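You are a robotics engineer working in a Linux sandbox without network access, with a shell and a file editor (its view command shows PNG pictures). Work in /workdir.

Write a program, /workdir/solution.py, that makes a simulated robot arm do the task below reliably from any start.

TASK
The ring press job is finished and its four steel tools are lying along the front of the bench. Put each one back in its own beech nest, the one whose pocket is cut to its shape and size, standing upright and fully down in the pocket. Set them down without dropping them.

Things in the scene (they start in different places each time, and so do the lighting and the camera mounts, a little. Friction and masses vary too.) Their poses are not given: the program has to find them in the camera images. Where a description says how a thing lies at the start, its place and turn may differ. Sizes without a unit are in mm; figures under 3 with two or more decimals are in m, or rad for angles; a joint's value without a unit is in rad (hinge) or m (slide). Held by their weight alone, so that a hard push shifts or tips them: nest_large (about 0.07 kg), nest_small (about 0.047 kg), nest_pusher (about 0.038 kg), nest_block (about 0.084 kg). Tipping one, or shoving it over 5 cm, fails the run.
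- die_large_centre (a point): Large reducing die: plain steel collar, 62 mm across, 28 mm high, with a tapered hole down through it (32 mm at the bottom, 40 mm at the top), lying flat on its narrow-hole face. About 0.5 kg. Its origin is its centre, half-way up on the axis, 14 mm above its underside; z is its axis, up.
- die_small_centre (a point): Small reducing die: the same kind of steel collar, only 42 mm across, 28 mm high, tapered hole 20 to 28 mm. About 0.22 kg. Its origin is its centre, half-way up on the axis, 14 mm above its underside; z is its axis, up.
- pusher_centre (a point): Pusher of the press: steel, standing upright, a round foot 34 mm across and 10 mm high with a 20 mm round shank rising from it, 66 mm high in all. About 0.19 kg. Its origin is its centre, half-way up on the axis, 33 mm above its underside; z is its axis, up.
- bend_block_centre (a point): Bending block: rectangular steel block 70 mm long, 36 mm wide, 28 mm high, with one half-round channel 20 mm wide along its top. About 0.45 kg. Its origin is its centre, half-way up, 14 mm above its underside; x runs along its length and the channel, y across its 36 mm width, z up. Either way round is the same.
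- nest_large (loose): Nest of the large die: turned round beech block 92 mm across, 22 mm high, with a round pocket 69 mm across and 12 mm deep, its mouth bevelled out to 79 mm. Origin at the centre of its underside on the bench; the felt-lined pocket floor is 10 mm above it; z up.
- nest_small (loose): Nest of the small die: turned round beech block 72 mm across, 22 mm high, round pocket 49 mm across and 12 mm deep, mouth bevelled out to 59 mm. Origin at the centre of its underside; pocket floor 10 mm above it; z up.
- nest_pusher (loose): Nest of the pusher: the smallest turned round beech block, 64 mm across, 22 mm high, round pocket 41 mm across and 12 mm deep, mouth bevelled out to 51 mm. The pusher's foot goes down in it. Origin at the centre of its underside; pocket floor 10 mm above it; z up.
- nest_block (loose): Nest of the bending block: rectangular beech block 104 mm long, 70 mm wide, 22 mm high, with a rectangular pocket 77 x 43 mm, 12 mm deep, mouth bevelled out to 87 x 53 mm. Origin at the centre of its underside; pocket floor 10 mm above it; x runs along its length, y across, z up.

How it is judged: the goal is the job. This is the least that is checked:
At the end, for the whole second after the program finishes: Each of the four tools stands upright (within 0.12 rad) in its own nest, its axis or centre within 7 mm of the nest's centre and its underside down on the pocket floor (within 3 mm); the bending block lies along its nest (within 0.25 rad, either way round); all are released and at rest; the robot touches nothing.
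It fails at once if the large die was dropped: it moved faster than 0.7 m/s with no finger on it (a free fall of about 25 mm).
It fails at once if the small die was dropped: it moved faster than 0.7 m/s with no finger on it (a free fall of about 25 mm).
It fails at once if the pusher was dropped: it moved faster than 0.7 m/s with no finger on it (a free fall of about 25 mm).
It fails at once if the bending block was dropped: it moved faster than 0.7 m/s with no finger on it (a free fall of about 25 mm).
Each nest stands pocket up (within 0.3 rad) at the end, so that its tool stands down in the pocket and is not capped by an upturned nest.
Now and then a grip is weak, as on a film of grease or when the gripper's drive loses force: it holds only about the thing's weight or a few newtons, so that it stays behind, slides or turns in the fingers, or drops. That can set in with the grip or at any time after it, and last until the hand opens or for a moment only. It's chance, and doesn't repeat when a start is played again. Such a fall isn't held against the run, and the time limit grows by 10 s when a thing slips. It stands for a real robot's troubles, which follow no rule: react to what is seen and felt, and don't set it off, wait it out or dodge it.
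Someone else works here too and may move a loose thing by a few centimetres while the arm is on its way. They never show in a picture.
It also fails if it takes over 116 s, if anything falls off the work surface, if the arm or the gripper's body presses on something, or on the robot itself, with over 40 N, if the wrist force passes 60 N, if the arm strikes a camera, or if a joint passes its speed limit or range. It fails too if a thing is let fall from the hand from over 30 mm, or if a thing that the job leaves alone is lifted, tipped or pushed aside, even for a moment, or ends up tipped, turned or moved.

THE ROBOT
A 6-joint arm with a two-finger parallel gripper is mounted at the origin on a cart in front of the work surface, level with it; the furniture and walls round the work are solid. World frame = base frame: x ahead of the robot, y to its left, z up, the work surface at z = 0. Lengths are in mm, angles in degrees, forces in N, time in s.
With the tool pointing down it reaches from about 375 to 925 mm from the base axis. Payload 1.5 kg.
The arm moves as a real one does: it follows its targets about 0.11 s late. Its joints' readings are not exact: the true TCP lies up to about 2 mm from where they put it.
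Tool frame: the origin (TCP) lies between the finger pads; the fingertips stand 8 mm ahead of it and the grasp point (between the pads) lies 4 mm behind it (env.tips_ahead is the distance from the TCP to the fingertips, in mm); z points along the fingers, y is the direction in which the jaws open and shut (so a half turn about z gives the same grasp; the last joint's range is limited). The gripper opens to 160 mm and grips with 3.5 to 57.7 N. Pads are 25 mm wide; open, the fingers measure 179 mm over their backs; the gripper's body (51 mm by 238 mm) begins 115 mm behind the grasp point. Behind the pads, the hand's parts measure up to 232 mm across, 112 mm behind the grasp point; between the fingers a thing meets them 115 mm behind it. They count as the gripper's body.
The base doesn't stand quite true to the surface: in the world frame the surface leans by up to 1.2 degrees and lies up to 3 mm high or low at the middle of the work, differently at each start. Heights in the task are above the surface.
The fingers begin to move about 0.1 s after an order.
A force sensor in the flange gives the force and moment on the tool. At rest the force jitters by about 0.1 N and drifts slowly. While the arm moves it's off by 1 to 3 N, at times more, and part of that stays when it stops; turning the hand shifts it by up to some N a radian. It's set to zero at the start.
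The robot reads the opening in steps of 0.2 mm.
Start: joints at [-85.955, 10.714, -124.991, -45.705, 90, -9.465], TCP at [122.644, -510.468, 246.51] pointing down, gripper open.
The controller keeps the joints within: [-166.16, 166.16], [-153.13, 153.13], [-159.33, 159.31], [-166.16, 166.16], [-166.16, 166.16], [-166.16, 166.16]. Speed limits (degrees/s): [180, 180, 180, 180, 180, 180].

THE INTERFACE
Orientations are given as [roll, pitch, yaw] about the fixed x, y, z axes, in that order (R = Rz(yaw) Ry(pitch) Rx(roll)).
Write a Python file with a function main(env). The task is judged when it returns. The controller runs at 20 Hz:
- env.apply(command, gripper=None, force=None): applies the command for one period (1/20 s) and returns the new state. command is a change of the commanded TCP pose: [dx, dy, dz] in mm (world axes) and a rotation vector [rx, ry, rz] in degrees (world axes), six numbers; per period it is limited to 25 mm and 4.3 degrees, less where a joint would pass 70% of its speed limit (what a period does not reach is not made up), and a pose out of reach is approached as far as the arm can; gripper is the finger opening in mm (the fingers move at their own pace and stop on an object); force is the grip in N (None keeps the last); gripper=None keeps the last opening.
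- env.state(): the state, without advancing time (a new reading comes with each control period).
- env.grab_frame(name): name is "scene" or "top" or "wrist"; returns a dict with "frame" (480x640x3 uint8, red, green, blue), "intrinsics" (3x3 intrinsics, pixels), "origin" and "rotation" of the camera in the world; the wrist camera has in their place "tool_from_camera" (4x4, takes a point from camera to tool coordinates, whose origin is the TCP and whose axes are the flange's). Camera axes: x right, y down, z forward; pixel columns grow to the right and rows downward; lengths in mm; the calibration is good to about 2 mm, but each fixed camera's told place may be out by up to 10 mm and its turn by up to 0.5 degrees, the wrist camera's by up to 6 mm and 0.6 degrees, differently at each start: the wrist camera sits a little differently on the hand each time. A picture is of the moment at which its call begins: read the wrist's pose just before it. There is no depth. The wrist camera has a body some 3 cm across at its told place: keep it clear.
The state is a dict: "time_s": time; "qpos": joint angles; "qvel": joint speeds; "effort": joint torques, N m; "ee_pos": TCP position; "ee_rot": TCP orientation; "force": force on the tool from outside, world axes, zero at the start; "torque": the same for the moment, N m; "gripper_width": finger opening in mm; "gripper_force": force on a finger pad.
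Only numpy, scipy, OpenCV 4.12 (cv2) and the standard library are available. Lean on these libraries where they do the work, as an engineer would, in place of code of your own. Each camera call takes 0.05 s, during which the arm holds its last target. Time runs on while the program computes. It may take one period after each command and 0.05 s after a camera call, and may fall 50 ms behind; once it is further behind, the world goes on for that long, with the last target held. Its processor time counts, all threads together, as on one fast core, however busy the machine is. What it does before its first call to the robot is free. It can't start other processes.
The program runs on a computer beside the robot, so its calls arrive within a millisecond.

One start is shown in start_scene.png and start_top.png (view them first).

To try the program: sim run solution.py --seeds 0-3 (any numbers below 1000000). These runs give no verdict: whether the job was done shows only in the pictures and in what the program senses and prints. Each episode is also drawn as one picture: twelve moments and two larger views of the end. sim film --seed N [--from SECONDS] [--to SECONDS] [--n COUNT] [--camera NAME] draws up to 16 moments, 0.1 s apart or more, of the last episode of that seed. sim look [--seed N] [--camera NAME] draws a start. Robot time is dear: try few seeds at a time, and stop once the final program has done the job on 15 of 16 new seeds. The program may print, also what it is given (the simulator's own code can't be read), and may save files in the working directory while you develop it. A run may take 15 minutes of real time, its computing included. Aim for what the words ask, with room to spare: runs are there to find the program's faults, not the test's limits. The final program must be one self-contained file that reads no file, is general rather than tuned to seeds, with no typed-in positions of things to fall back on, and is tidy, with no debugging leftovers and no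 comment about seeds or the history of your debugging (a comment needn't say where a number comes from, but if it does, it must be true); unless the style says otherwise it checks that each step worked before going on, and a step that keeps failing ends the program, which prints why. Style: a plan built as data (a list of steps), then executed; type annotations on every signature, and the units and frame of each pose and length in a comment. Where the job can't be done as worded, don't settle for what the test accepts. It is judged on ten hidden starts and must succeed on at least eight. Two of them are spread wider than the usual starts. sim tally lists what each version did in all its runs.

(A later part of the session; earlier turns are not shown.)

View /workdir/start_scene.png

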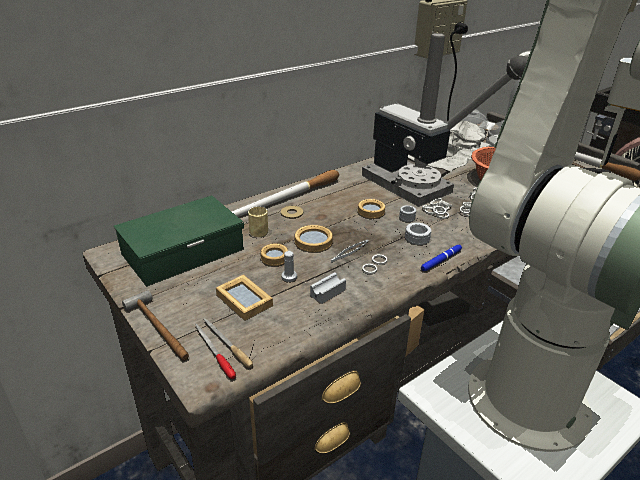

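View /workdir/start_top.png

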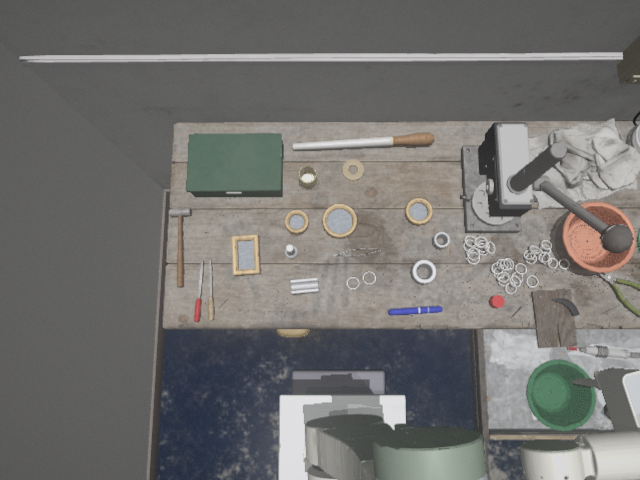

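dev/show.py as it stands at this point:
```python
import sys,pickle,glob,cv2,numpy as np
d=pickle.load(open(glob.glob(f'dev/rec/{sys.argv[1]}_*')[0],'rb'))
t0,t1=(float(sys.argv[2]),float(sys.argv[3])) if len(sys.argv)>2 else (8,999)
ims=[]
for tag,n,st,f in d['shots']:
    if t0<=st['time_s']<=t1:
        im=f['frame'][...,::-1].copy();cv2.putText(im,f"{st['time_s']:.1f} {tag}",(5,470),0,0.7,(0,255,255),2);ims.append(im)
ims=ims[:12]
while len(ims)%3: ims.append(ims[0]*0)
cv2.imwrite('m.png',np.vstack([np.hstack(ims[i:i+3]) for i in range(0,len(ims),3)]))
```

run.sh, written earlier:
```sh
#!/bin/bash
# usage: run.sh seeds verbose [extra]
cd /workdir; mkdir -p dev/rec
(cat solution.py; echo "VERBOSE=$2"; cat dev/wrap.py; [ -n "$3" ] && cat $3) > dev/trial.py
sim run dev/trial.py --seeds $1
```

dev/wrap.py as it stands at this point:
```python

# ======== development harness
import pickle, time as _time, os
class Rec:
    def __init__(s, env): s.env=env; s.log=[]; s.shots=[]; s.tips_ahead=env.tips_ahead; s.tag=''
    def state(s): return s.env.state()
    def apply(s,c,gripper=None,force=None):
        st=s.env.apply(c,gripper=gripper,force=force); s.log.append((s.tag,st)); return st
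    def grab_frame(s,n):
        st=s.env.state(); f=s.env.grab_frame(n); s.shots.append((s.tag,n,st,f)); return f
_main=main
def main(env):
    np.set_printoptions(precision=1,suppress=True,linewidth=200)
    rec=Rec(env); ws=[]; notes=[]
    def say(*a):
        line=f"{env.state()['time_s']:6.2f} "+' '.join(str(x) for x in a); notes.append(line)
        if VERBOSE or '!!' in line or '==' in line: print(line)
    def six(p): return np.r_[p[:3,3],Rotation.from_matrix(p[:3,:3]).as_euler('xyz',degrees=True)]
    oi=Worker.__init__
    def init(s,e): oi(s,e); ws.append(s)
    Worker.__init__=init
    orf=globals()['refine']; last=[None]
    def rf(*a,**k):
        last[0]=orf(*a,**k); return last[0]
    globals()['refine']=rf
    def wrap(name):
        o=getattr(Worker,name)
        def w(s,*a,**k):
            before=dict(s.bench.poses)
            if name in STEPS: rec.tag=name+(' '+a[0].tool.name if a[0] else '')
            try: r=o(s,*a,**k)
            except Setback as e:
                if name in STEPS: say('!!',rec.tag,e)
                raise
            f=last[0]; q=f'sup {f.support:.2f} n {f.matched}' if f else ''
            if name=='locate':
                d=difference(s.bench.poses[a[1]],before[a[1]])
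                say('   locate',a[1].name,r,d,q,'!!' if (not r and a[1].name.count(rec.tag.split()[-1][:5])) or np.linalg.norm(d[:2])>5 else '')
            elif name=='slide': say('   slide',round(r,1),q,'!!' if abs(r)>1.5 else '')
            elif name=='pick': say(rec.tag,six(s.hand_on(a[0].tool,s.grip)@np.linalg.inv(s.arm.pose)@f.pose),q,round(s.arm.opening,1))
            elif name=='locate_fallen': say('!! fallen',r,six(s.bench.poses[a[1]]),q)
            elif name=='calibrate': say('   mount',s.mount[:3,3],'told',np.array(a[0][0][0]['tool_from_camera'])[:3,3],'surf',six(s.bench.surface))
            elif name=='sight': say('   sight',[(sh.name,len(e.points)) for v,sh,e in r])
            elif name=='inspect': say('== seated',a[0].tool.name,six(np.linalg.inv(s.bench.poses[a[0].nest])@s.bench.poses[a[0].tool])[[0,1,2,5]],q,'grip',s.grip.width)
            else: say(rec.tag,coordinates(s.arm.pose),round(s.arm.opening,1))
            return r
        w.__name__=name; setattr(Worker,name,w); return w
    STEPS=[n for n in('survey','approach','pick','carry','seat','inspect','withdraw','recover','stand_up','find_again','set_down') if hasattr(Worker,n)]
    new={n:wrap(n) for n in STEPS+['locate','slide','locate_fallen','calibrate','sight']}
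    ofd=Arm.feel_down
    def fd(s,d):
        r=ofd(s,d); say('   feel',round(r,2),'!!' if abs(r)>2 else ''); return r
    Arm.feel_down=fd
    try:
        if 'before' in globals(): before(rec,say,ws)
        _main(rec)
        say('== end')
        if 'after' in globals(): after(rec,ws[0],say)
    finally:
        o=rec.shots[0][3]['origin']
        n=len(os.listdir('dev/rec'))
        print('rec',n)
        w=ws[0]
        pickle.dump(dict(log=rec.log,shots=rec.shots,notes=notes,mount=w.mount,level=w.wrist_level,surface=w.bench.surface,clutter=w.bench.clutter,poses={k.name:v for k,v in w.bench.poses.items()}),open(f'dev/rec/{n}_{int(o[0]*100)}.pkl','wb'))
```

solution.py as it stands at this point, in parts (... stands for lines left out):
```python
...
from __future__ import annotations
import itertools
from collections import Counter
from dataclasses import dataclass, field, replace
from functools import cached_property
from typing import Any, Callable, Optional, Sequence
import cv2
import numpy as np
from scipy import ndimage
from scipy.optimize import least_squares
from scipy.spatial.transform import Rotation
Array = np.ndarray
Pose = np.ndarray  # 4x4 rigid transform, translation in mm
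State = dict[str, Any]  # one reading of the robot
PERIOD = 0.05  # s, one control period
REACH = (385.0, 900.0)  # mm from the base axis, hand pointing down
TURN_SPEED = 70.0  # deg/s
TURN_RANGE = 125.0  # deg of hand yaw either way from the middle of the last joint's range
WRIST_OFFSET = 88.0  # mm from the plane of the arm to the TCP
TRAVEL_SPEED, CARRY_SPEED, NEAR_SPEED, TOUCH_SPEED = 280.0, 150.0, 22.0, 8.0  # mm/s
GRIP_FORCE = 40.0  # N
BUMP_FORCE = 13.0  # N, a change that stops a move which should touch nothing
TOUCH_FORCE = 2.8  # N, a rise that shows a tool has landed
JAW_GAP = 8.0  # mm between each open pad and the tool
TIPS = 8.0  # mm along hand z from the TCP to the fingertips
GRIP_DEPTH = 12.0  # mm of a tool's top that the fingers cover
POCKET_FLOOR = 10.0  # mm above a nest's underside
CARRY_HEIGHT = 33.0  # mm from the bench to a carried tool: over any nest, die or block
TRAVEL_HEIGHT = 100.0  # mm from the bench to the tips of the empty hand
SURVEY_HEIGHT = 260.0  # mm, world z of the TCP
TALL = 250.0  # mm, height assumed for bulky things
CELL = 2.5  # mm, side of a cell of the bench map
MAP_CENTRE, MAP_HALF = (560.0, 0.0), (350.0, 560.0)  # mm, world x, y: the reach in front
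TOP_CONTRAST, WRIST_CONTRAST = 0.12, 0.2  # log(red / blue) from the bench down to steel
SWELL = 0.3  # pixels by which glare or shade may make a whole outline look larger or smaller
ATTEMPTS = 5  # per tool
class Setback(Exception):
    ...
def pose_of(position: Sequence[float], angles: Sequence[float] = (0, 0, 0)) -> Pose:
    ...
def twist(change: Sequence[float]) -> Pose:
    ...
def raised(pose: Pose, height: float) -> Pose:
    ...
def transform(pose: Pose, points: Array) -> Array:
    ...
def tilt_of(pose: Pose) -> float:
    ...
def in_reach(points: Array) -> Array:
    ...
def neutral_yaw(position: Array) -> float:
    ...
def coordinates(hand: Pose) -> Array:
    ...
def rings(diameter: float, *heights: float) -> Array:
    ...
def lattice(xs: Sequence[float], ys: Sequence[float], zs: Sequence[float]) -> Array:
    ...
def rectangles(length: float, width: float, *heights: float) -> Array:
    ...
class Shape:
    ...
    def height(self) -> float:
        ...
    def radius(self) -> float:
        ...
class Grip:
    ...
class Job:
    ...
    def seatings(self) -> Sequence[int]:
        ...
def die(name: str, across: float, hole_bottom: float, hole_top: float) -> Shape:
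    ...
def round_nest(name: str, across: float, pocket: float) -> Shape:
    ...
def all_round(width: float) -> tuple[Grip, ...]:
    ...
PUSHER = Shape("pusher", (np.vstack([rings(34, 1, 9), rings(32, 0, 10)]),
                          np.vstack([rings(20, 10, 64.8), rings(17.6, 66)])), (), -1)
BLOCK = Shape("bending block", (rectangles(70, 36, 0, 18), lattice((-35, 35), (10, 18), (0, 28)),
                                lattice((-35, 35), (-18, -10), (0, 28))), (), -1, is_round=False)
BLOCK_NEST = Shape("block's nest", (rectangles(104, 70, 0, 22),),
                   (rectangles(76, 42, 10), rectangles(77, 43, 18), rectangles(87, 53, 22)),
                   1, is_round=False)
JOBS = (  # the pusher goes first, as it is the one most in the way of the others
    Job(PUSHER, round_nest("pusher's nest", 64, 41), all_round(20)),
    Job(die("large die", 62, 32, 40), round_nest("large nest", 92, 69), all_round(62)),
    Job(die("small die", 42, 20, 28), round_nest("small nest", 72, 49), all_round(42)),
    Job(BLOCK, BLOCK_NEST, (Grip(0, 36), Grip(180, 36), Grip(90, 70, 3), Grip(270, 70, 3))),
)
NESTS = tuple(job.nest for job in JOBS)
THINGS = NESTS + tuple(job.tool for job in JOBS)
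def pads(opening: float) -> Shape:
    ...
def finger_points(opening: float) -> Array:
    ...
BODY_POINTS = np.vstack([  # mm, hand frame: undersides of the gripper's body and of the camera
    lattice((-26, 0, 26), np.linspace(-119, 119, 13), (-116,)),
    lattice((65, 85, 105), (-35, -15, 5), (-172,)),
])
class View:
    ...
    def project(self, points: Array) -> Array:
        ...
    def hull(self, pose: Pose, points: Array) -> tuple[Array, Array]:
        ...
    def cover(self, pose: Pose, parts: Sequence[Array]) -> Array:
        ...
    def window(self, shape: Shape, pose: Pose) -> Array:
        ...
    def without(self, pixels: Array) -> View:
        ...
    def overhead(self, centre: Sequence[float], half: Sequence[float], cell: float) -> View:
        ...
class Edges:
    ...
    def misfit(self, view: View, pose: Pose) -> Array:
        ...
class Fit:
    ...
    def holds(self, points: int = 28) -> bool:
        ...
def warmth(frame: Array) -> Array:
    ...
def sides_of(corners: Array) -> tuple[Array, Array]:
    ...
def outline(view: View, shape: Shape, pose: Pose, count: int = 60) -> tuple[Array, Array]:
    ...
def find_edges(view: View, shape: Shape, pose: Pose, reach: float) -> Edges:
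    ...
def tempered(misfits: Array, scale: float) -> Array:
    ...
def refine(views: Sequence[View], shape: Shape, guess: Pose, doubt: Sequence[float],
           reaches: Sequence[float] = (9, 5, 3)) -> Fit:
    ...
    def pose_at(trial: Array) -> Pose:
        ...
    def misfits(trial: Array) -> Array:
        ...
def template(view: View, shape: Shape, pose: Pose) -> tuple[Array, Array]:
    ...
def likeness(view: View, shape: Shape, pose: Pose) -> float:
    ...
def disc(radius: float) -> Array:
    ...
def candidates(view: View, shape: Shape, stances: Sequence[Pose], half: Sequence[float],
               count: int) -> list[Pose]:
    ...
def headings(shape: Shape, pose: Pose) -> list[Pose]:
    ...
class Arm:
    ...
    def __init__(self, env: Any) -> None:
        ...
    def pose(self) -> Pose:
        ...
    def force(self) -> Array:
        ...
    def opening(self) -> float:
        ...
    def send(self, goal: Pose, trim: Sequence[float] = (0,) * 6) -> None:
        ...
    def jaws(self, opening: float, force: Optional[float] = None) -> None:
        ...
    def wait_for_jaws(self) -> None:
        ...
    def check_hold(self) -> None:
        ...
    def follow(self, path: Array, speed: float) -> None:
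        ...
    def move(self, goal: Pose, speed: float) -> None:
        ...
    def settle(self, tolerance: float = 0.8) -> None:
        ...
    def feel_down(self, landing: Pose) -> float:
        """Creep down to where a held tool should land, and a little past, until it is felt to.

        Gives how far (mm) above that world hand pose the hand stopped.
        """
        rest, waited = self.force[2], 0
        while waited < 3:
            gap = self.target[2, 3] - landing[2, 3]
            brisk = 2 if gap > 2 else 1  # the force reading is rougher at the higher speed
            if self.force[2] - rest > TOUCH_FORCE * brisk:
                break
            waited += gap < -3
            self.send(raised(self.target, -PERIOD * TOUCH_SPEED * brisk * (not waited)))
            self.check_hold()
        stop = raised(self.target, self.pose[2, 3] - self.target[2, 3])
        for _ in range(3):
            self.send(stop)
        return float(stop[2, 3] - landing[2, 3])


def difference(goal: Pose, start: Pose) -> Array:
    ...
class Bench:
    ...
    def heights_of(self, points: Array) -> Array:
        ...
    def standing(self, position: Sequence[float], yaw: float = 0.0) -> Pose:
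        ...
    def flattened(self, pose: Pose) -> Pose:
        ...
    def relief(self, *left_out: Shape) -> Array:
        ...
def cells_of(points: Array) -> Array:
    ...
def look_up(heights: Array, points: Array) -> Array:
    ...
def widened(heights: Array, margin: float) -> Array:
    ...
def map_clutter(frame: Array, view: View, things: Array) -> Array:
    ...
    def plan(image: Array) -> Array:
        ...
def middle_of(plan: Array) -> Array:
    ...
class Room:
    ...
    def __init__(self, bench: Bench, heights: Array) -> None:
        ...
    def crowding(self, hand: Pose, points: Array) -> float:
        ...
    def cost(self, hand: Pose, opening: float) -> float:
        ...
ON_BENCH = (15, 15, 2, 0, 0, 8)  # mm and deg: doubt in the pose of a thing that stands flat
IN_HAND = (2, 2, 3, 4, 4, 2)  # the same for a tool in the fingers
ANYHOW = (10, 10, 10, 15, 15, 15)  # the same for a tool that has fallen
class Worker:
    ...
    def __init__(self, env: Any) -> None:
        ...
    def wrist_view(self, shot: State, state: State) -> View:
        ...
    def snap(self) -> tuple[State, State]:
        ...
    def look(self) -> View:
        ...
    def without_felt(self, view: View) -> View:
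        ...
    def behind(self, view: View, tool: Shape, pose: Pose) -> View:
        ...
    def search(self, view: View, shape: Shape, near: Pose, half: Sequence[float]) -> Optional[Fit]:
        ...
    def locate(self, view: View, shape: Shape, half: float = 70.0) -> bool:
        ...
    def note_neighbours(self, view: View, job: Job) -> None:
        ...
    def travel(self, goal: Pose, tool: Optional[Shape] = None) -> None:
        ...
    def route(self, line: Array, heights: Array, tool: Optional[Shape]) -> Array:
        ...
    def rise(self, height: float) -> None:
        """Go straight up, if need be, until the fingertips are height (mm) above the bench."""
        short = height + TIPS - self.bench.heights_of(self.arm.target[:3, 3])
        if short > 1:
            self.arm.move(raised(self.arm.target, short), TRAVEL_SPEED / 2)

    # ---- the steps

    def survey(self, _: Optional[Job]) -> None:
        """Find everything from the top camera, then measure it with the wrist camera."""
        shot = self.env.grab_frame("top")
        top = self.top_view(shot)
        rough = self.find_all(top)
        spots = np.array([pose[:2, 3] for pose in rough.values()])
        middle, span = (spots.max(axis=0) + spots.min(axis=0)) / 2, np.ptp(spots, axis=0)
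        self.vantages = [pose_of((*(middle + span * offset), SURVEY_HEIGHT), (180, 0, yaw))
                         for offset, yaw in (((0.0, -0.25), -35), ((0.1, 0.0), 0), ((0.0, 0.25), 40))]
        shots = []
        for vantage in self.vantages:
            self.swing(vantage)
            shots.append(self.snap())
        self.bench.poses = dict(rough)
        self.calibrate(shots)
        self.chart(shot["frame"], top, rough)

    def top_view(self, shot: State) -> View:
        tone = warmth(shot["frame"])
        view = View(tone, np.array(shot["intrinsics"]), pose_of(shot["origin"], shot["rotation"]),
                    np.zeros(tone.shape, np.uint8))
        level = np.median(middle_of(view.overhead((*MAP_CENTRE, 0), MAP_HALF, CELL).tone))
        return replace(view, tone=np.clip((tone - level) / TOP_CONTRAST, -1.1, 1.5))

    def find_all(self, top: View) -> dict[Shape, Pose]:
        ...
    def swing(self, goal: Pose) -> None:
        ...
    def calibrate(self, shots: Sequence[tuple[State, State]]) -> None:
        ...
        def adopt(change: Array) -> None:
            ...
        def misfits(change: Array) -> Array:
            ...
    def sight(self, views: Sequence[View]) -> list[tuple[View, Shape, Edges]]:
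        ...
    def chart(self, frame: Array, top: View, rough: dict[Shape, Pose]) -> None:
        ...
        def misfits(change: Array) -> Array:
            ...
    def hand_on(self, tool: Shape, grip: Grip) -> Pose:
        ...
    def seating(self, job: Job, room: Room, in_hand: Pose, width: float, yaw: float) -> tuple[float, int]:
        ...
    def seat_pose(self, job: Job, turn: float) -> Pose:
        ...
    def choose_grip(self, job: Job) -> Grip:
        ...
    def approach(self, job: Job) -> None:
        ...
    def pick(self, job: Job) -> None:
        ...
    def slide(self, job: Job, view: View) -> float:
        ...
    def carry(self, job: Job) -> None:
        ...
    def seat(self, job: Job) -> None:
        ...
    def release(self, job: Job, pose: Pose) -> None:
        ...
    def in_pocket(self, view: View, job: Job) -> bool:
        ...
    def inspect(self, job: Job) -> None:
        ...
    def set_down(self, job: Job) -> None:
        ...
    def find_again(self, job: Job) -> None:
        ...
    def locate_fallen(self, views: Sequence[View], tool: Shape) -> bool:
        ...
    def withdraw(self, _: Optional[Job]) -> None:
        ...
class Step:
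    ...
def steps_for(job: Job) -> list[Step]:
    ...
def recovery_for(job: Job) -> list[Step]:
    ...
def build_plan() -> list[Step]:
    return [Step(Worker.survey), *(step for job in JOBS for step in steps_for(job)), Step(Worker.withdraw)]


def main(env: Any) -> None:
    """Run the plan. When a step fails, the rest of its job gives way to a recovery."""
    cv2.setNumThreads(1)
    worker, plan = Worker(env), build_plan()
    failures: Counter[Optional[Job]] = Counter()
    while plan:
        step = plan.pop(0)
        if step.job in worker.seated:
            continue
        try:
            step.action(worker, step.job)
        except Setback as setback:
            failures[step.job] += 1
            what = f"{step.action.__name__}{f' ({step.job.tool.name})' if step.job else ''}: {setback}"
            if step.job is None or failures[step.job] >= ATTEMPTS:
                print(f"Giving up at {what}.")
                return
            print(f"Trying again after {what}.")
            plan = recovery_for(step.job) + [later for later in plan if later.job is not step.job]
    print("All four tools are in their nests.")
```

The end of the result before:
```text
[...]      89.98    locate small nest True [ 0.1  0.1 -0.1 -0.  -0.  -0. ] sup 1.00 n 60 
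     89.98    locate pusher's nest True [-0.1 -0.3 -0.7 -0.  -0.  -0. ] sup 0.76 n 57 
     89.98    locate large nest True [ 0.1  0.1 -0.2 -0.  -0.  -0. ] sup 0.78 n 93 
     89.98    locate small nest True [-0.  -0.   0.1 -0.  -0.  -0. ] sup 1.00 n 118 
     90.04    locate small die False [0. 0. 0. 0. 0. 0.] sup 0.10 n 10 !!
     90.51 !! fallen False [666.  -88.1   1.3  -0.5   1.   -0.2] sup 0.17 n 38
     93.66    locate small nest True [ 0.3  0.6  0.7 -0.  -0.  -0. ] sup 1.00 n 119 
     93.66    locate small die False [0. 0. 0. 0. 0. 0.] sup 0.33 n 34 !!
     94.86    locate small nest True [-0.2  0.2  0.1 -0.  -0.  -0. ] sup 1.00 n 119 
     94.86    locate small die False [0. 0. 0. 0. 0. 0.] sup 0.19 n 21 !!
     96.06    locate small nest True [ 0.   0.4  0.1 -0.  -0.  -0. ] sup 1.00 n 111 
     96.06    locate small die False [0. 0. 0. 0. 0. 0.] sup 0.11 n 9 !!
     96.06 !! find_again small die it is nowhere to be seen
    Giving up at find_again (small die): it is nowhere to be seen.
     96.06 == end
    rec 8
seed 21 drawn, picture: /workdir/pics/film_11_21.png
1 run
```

```bash
cd /workdir; python3 dev/show.py 8 34 62
```

View /workdir/m.png

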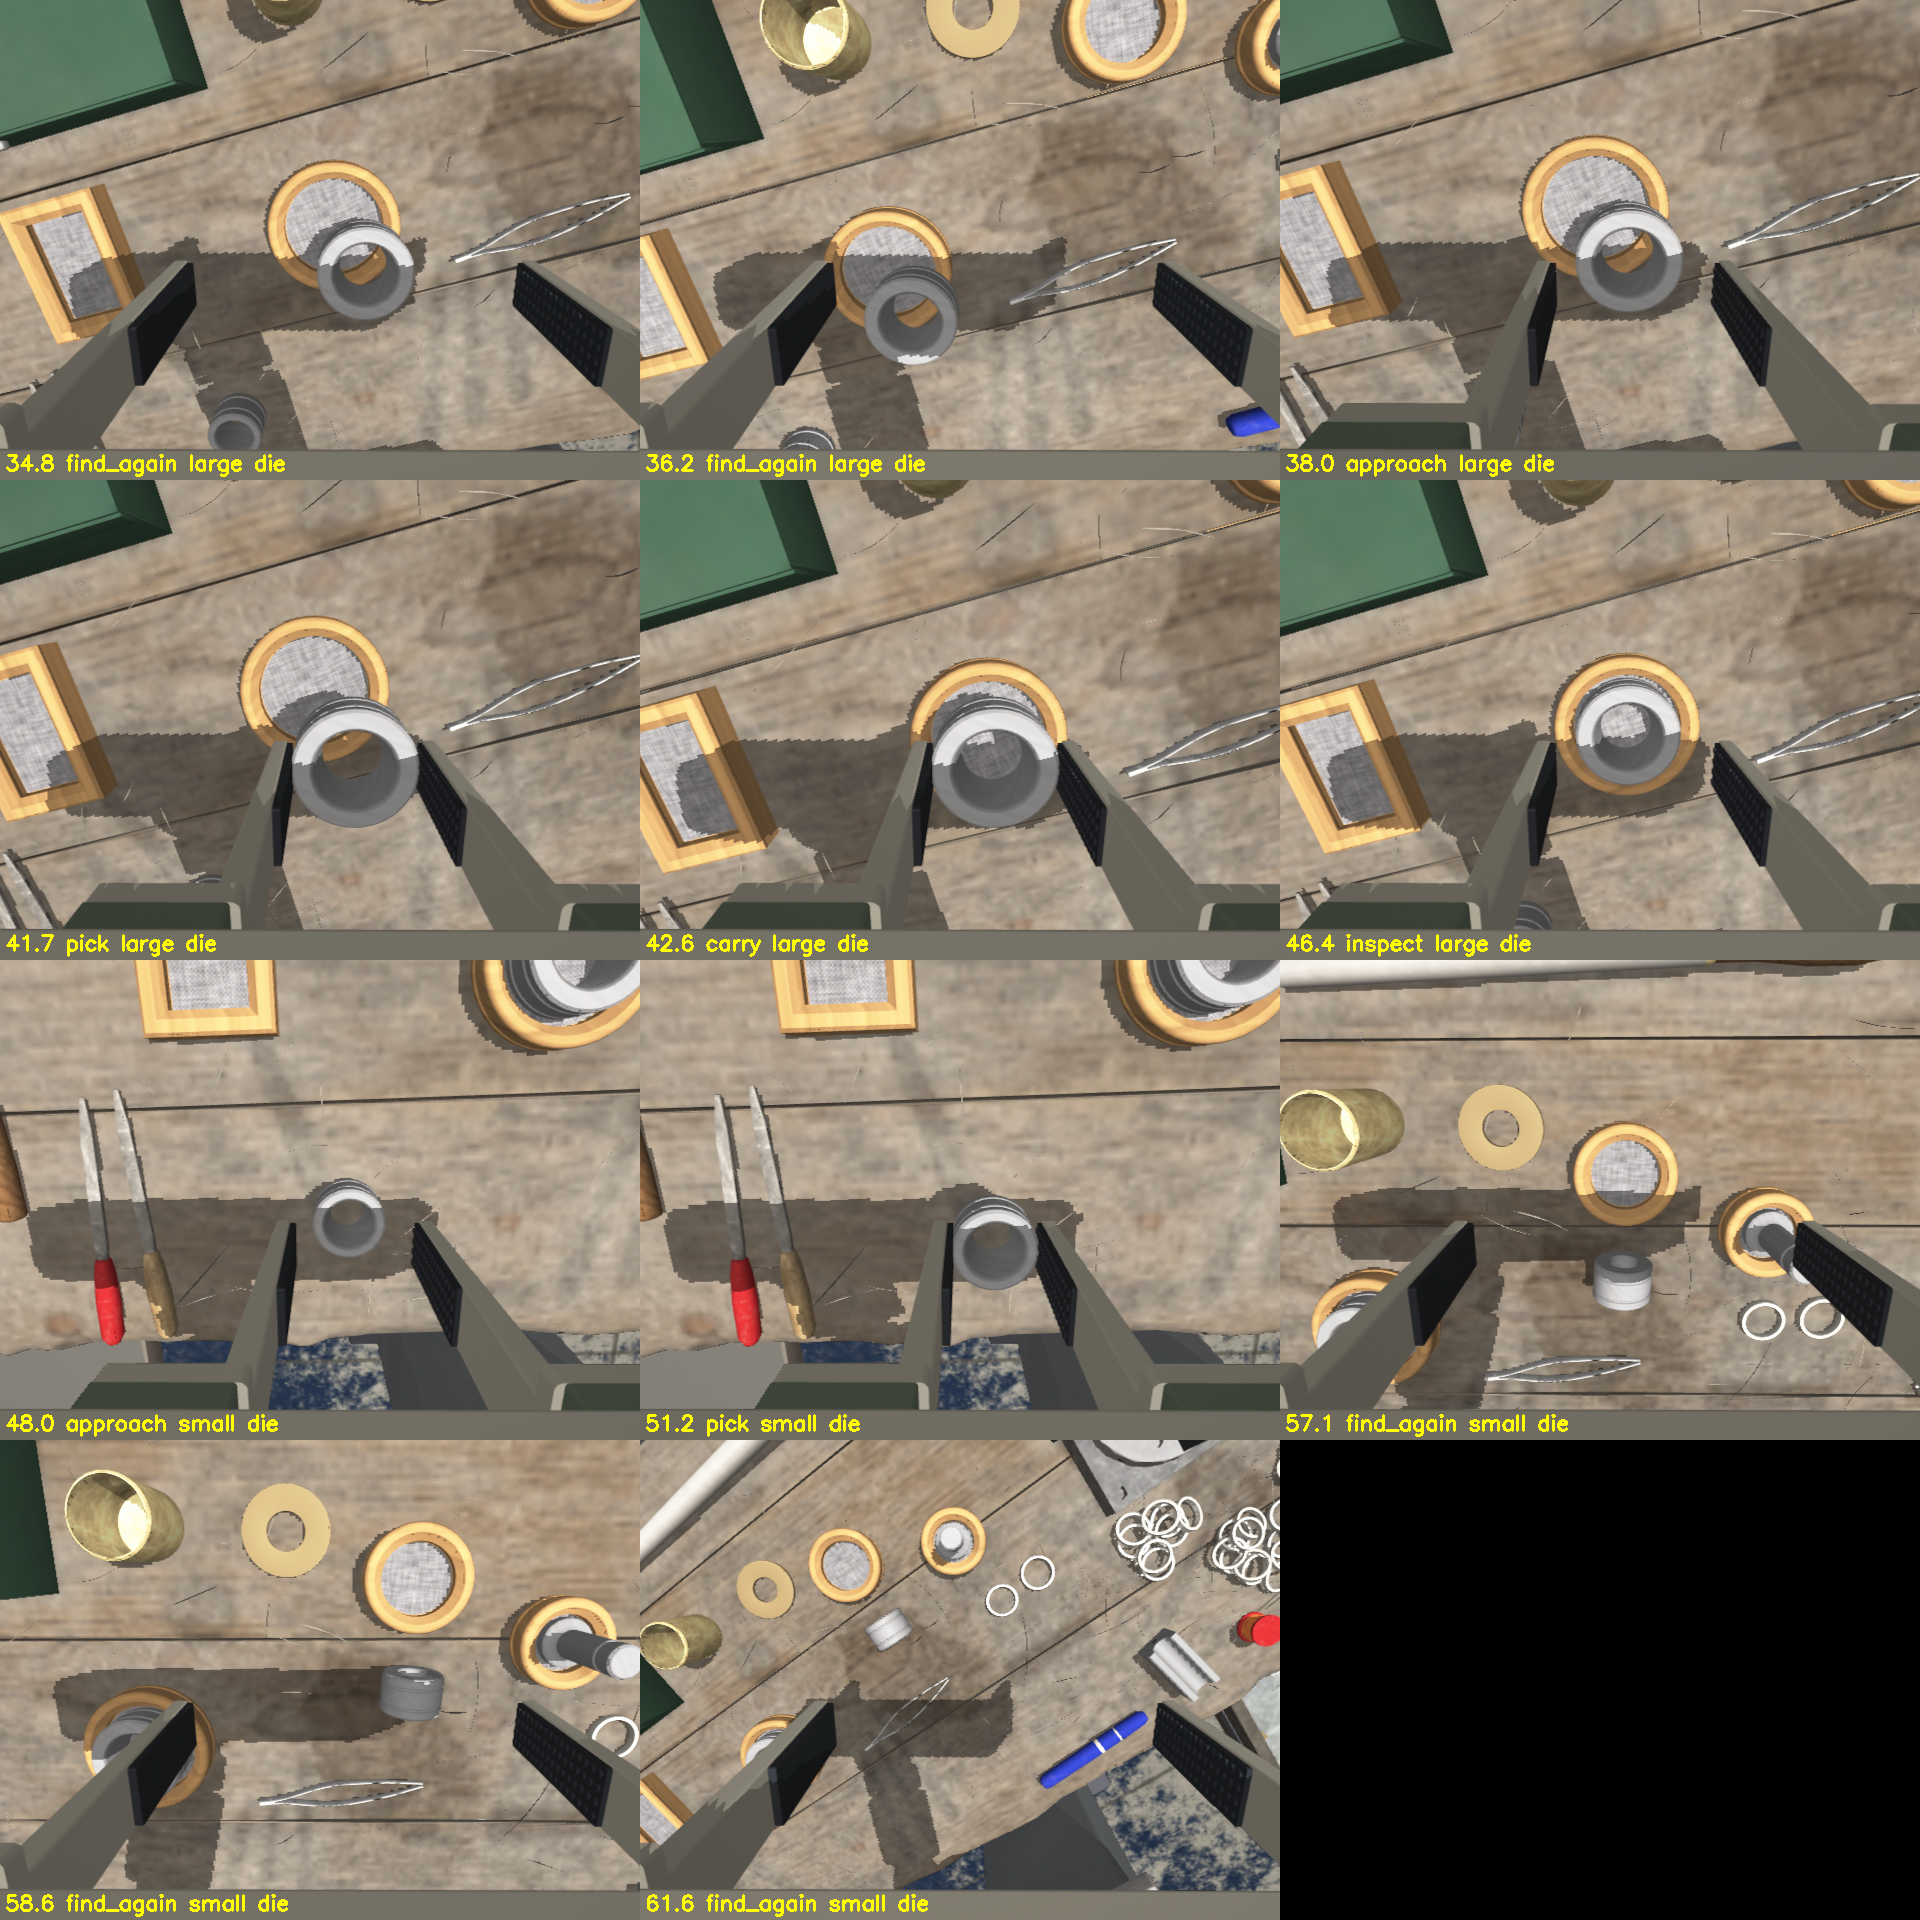

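```bash
cd /workdir; python3 - <<'E'
exec(open('dev/ed.py').read())
rep("BUMP_FORCE = 13.0","BUMP_FORCE = 14.0")
rep("waited += gap < -3","waited += gap < -5")
between("    def survey(self","    def top_view(",'''    def scan(self, _: Optional[Job]) -> None:
        """Find everything roughly from the top camera, and choose where to survey it from."""
        shot = self.env.grab_frame("top")
        self.top_frame, self.top = shot["frame"], self.top_view(shot)
        self.rough = self.find_all(self.top)
        spots = np.array([pose[:2, 3] for pose in self.rough.values()])
        middle, span = (spots.max(axis=0) + spots.min(axis=0)) / 2, np.ptp(spots, axis=0)
        self.vantages = [pose_of((*(middle + span * offset), SURVEY_HEIGHT), (180, 0, yaw))
                         for offset, yaw in (((0.0, -0.25), -35), ((0.1, 0.0), 0), ((0.0, 0.25), 40))]

    def survey(self, _: Optional[Job]) -> None:
        """Measure everything with the wrist camera, and map the clutter."""
        shots = []
        for vantage in self.vantages:
            self.swing(vantage)
            shots.append(self.snap())
        self.bench.poses = dict(self.rough)
        self.calibrate(shots)
        self.chart(self.top_frame, self.top, self.rough)

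''')
rep("return [Step(Worker.survey), *(step for job in JOBS for step in steps_for(job)), Step(Worker.withdraw)]",'''return [Step(Worker.scan), Step(Worker.survey),
            *(step for job in JOBS for step in steps_for(job)), Step(Worker.withdraw)]''')
rep("if step.job is None or failures[step.job] >= ATTEMPTS:","if failures[step.job] >= ATTEMPTS:")
rep('''            plan = recovery_for(step.job) + [later for later in plan if later.job is not step.job]
''','''            if step.job is None:
                plan.insert(0, step)
            else:
                plan = recovery_for(step.job) + [later for later in plan if later.job is not step.job]
''')
save()
w=open('dev/wrap.py').read()
w=w.replace("'!!' if (not r and a[1].name.count(rec.tag.split()[-1][:5])) or np.linalg.norm(d[:2])>5 else ''","'!!' if (not r and rec.tag[:4]!='find') or np.linalg.norm(d[:2])>5 else ''").replace("abs(r)>1.5","abs(r)>2.5")
open('dev/wrap.py','w').write(w)
E
dev/run.sh 100-107 0 | grep -v "drawn"
```

```text
seed 100: ran (59.52 s, 1.62 s of it while the program computed)
  peaks (forces smoothed over 0.04 s; joint_speed as a share of its limit): {'wrist_N': 6.43, 'joint_speed': 0.32}
  printed:
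     18.18 == seated pusher [ 0.5 -0.1 10.   0. ] sup 1.00 n 26 grip 20
     30.74 == seated large die [ 1.5 -0.2 10.  -0. ] sup 1.00 n 29 grip 62
     44.45 == seated small die [ 0.1  0.6 10.  -0. ] sup 1.00 n 28 grip 42
     57.15 == seated bending block [ 0.4  0.1 10.  -0.8] sup 0.89 n 25 grip 36
    All four tools are in their nests.
     58.15 == end
    rec 11
seed 101: ran (55.88 s, 1.63 s of it while the program computed)
  peaks (forces smoothed over 0.04 s; joint_speed as a share of its limit): {'wrist_N': 5.75, 'joint_speed': 0.37}
  printed:
     18.16 == seated pusher [ 0.5  0.  10.   0. ] sup 1.00 n 27 grip 20
     29.42 == seated large die [ 1.   0.6 10.  -0. ] sup 1.00 n 29 grip 62
     41.48 == seated small die [ 1.3  0.5 10.   0. ] sup 1.00 n 26 grip 42
     53.52 == seated bending block [ 0.6 -0.2 10.  -0. ] sup 0.92 n 33 grip 36
    All four tools are in their nests.
     54.52 == end
    rec 9
seed 102: ran (71.29 s, 1.59 s of it while the program computed)
  peaks (forces smoothed over 0.04 s; joint_speed as a share of its limit): {'wrist_N': 5.29, 'joint_speed': 0.45}; upsets: ['die_large was moved 26 mm at 8.0 s']
  printed:
     10.04    locate large die True [-24.6   7.1   0.2   0.    0.   -0. ] sup 1.00 n 109 !!
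     19.89 == seated pusher [ 0.9 -0.1 10.   0. ] sup 1.00 n 25 grip 20
     31.75 == seated large die [ 1.3 -0.  10.   0. ] sup 1.00 n 27 grip 62
     36.66 !! pick small die the grip has gone weak
    Trying again after pick (small die): the grip has gone weak.
     54.83 == seated small die [ 1.2  1.3 10.   0. ] sup 1.00 n 26 grip 42
     68.73 == seated bending block [-0.3 -0.5 10.  -0.5] sup 0.94 n 34 grip 70
    All four tools are in their nests.
     69.93 == end
    rec 12
seed 103: ran (56.63 s, 1.53 s of it while the program computed)
  peaks (forces smoothed over 0.04 s; joint_speed as a share of its limit): {'wrist_N': 5.23, 'joint_speed': 0.38}; upsets: ['die_large was moved 18 mm at 2.5 s']
  printed:
     19.12 == seated pusher [ 0.2 -0.1 10.   0. ] sup 1.00 n 27 grip 20
     31.48 == seated large die [ 1.3 -0.  10.   0. ] sup 1.00 n 29 grip 62
     42.88 == seated small die [ 1.4 -0.2 10.   0. ] sup 1.00 n 27 grip 42
     54.33 == seated bending block [-0.2 -0.  10.  -0.3] sup 0.92 n 34 grip 36
    All four tools are in their nests.
     55.33 == end
    rec 10
seed 104: ran (59.05 s, 1.55 s of it while the program computed)
  peaks (forces smoothed over 0.04 s; joint_speed as a share of its limit): {'wrist_N': 5.64, 'joint_speed': 0.34}
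  printed:
     18.43 == seated pusher [ 0.7 -0.3 10.   0. ] sup 1.00 n 27 grip 20
     30.73 == seated large die [ 1.5  0.2 10.   0. ] sup 1.00 n 29 grip 62
     42.49 == seated small die [ 1.1  0.7 10.   0. ] sup 1.00 n 27 grip 42
     56.69 == seated bending block [ 0.4  0.3 10.  -0.1] sup 0.86 n 18 grip 36
    All four tools are in their nests.
     57.69 == end
    rec 13
seed 105: ran (62.43 s, 1.48 s of it while the program computed)
  peaks (forces smoothed over 0.04 s; joint_speed as a share of its limit): {'wrist_N': 6.11, 'joint_speed': 0.44}; upsets: ['die_large was moved 29 mm at 7.5 s']
  printed:
      8.52    locate large die True [22.3 18.5 -1.1  0.  -0.   0. ] sup 0.07 n 7 !!
     17.92 == seated pusher [ 0.7  0.7 10.  -0. ] sup 1.00 n 26 grip 20
     30.32 == seated large die [ 1.3  0.2 10.   0. ] sup 1.00 n 29 grip 62
     46.33 == seated small die [-0.2  0.6 10.   0. ] sup 1.00 n 28 grip 42
     60.13 == seated bending block [ 0.5  0.3 10.  -0.4] sup 0.93 n 37 grip 36
    All four tools are in their nests.
     61.13 == end
    rec 15
seed 106: ran (61.67 s, 1.67 s of it while the program computed)
  peaks (forces smoothed over 0.04 s; joint_speed as a share of its limit): {'wrist_N': 6.5, 'joint_speed': 0.41}
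  printed:
     17.80 == seated pusher [ 1.4  0.1 10.   0. ] sup 1.00 n 26 grip 20
     30.16 == seated large die [ 1.3  0.1 10.  -0. ] sup 1.00 n 29 grip 62
     42.92 == seated small die [ 0.1  1.  10.  -0. ] sup 1.00 n 28 grip 42
     59.37 == seated bending block [ 0.4  1.1 10.   0.2] sup 0.86 n 18 grip 36
    All four tools are in their nests.
     60.37 == end
    rec 14
seed 107: ran (58.87 s, 1.52 s of it while the program computed)
  peaks (forces smoothed over 0.04 s; joint_speed as a share of its limit): {'wrist_N': 5.84, 'joint_speed': 0.37}
  printed:
     17.85 == seated pusher [ 0.7 -0.5 10.   0. ] sup 1.00 n 27 grip 20
     28.46 == seated large die [ 0.8  0.4 10.  -0. ] sup 1.00 n 29 grip 62
     43.57 == seated small die [ 1.   0.5 10.  -0. ] sup 1.00 n 26 grip 42
     56.57 == seated bending block [ 0.6 -0.2 10.  -0.2] sup 0.92 n 33 grip 36
    All four tools are in their nests.
     57.57 == end
    rec 16
8 run
```

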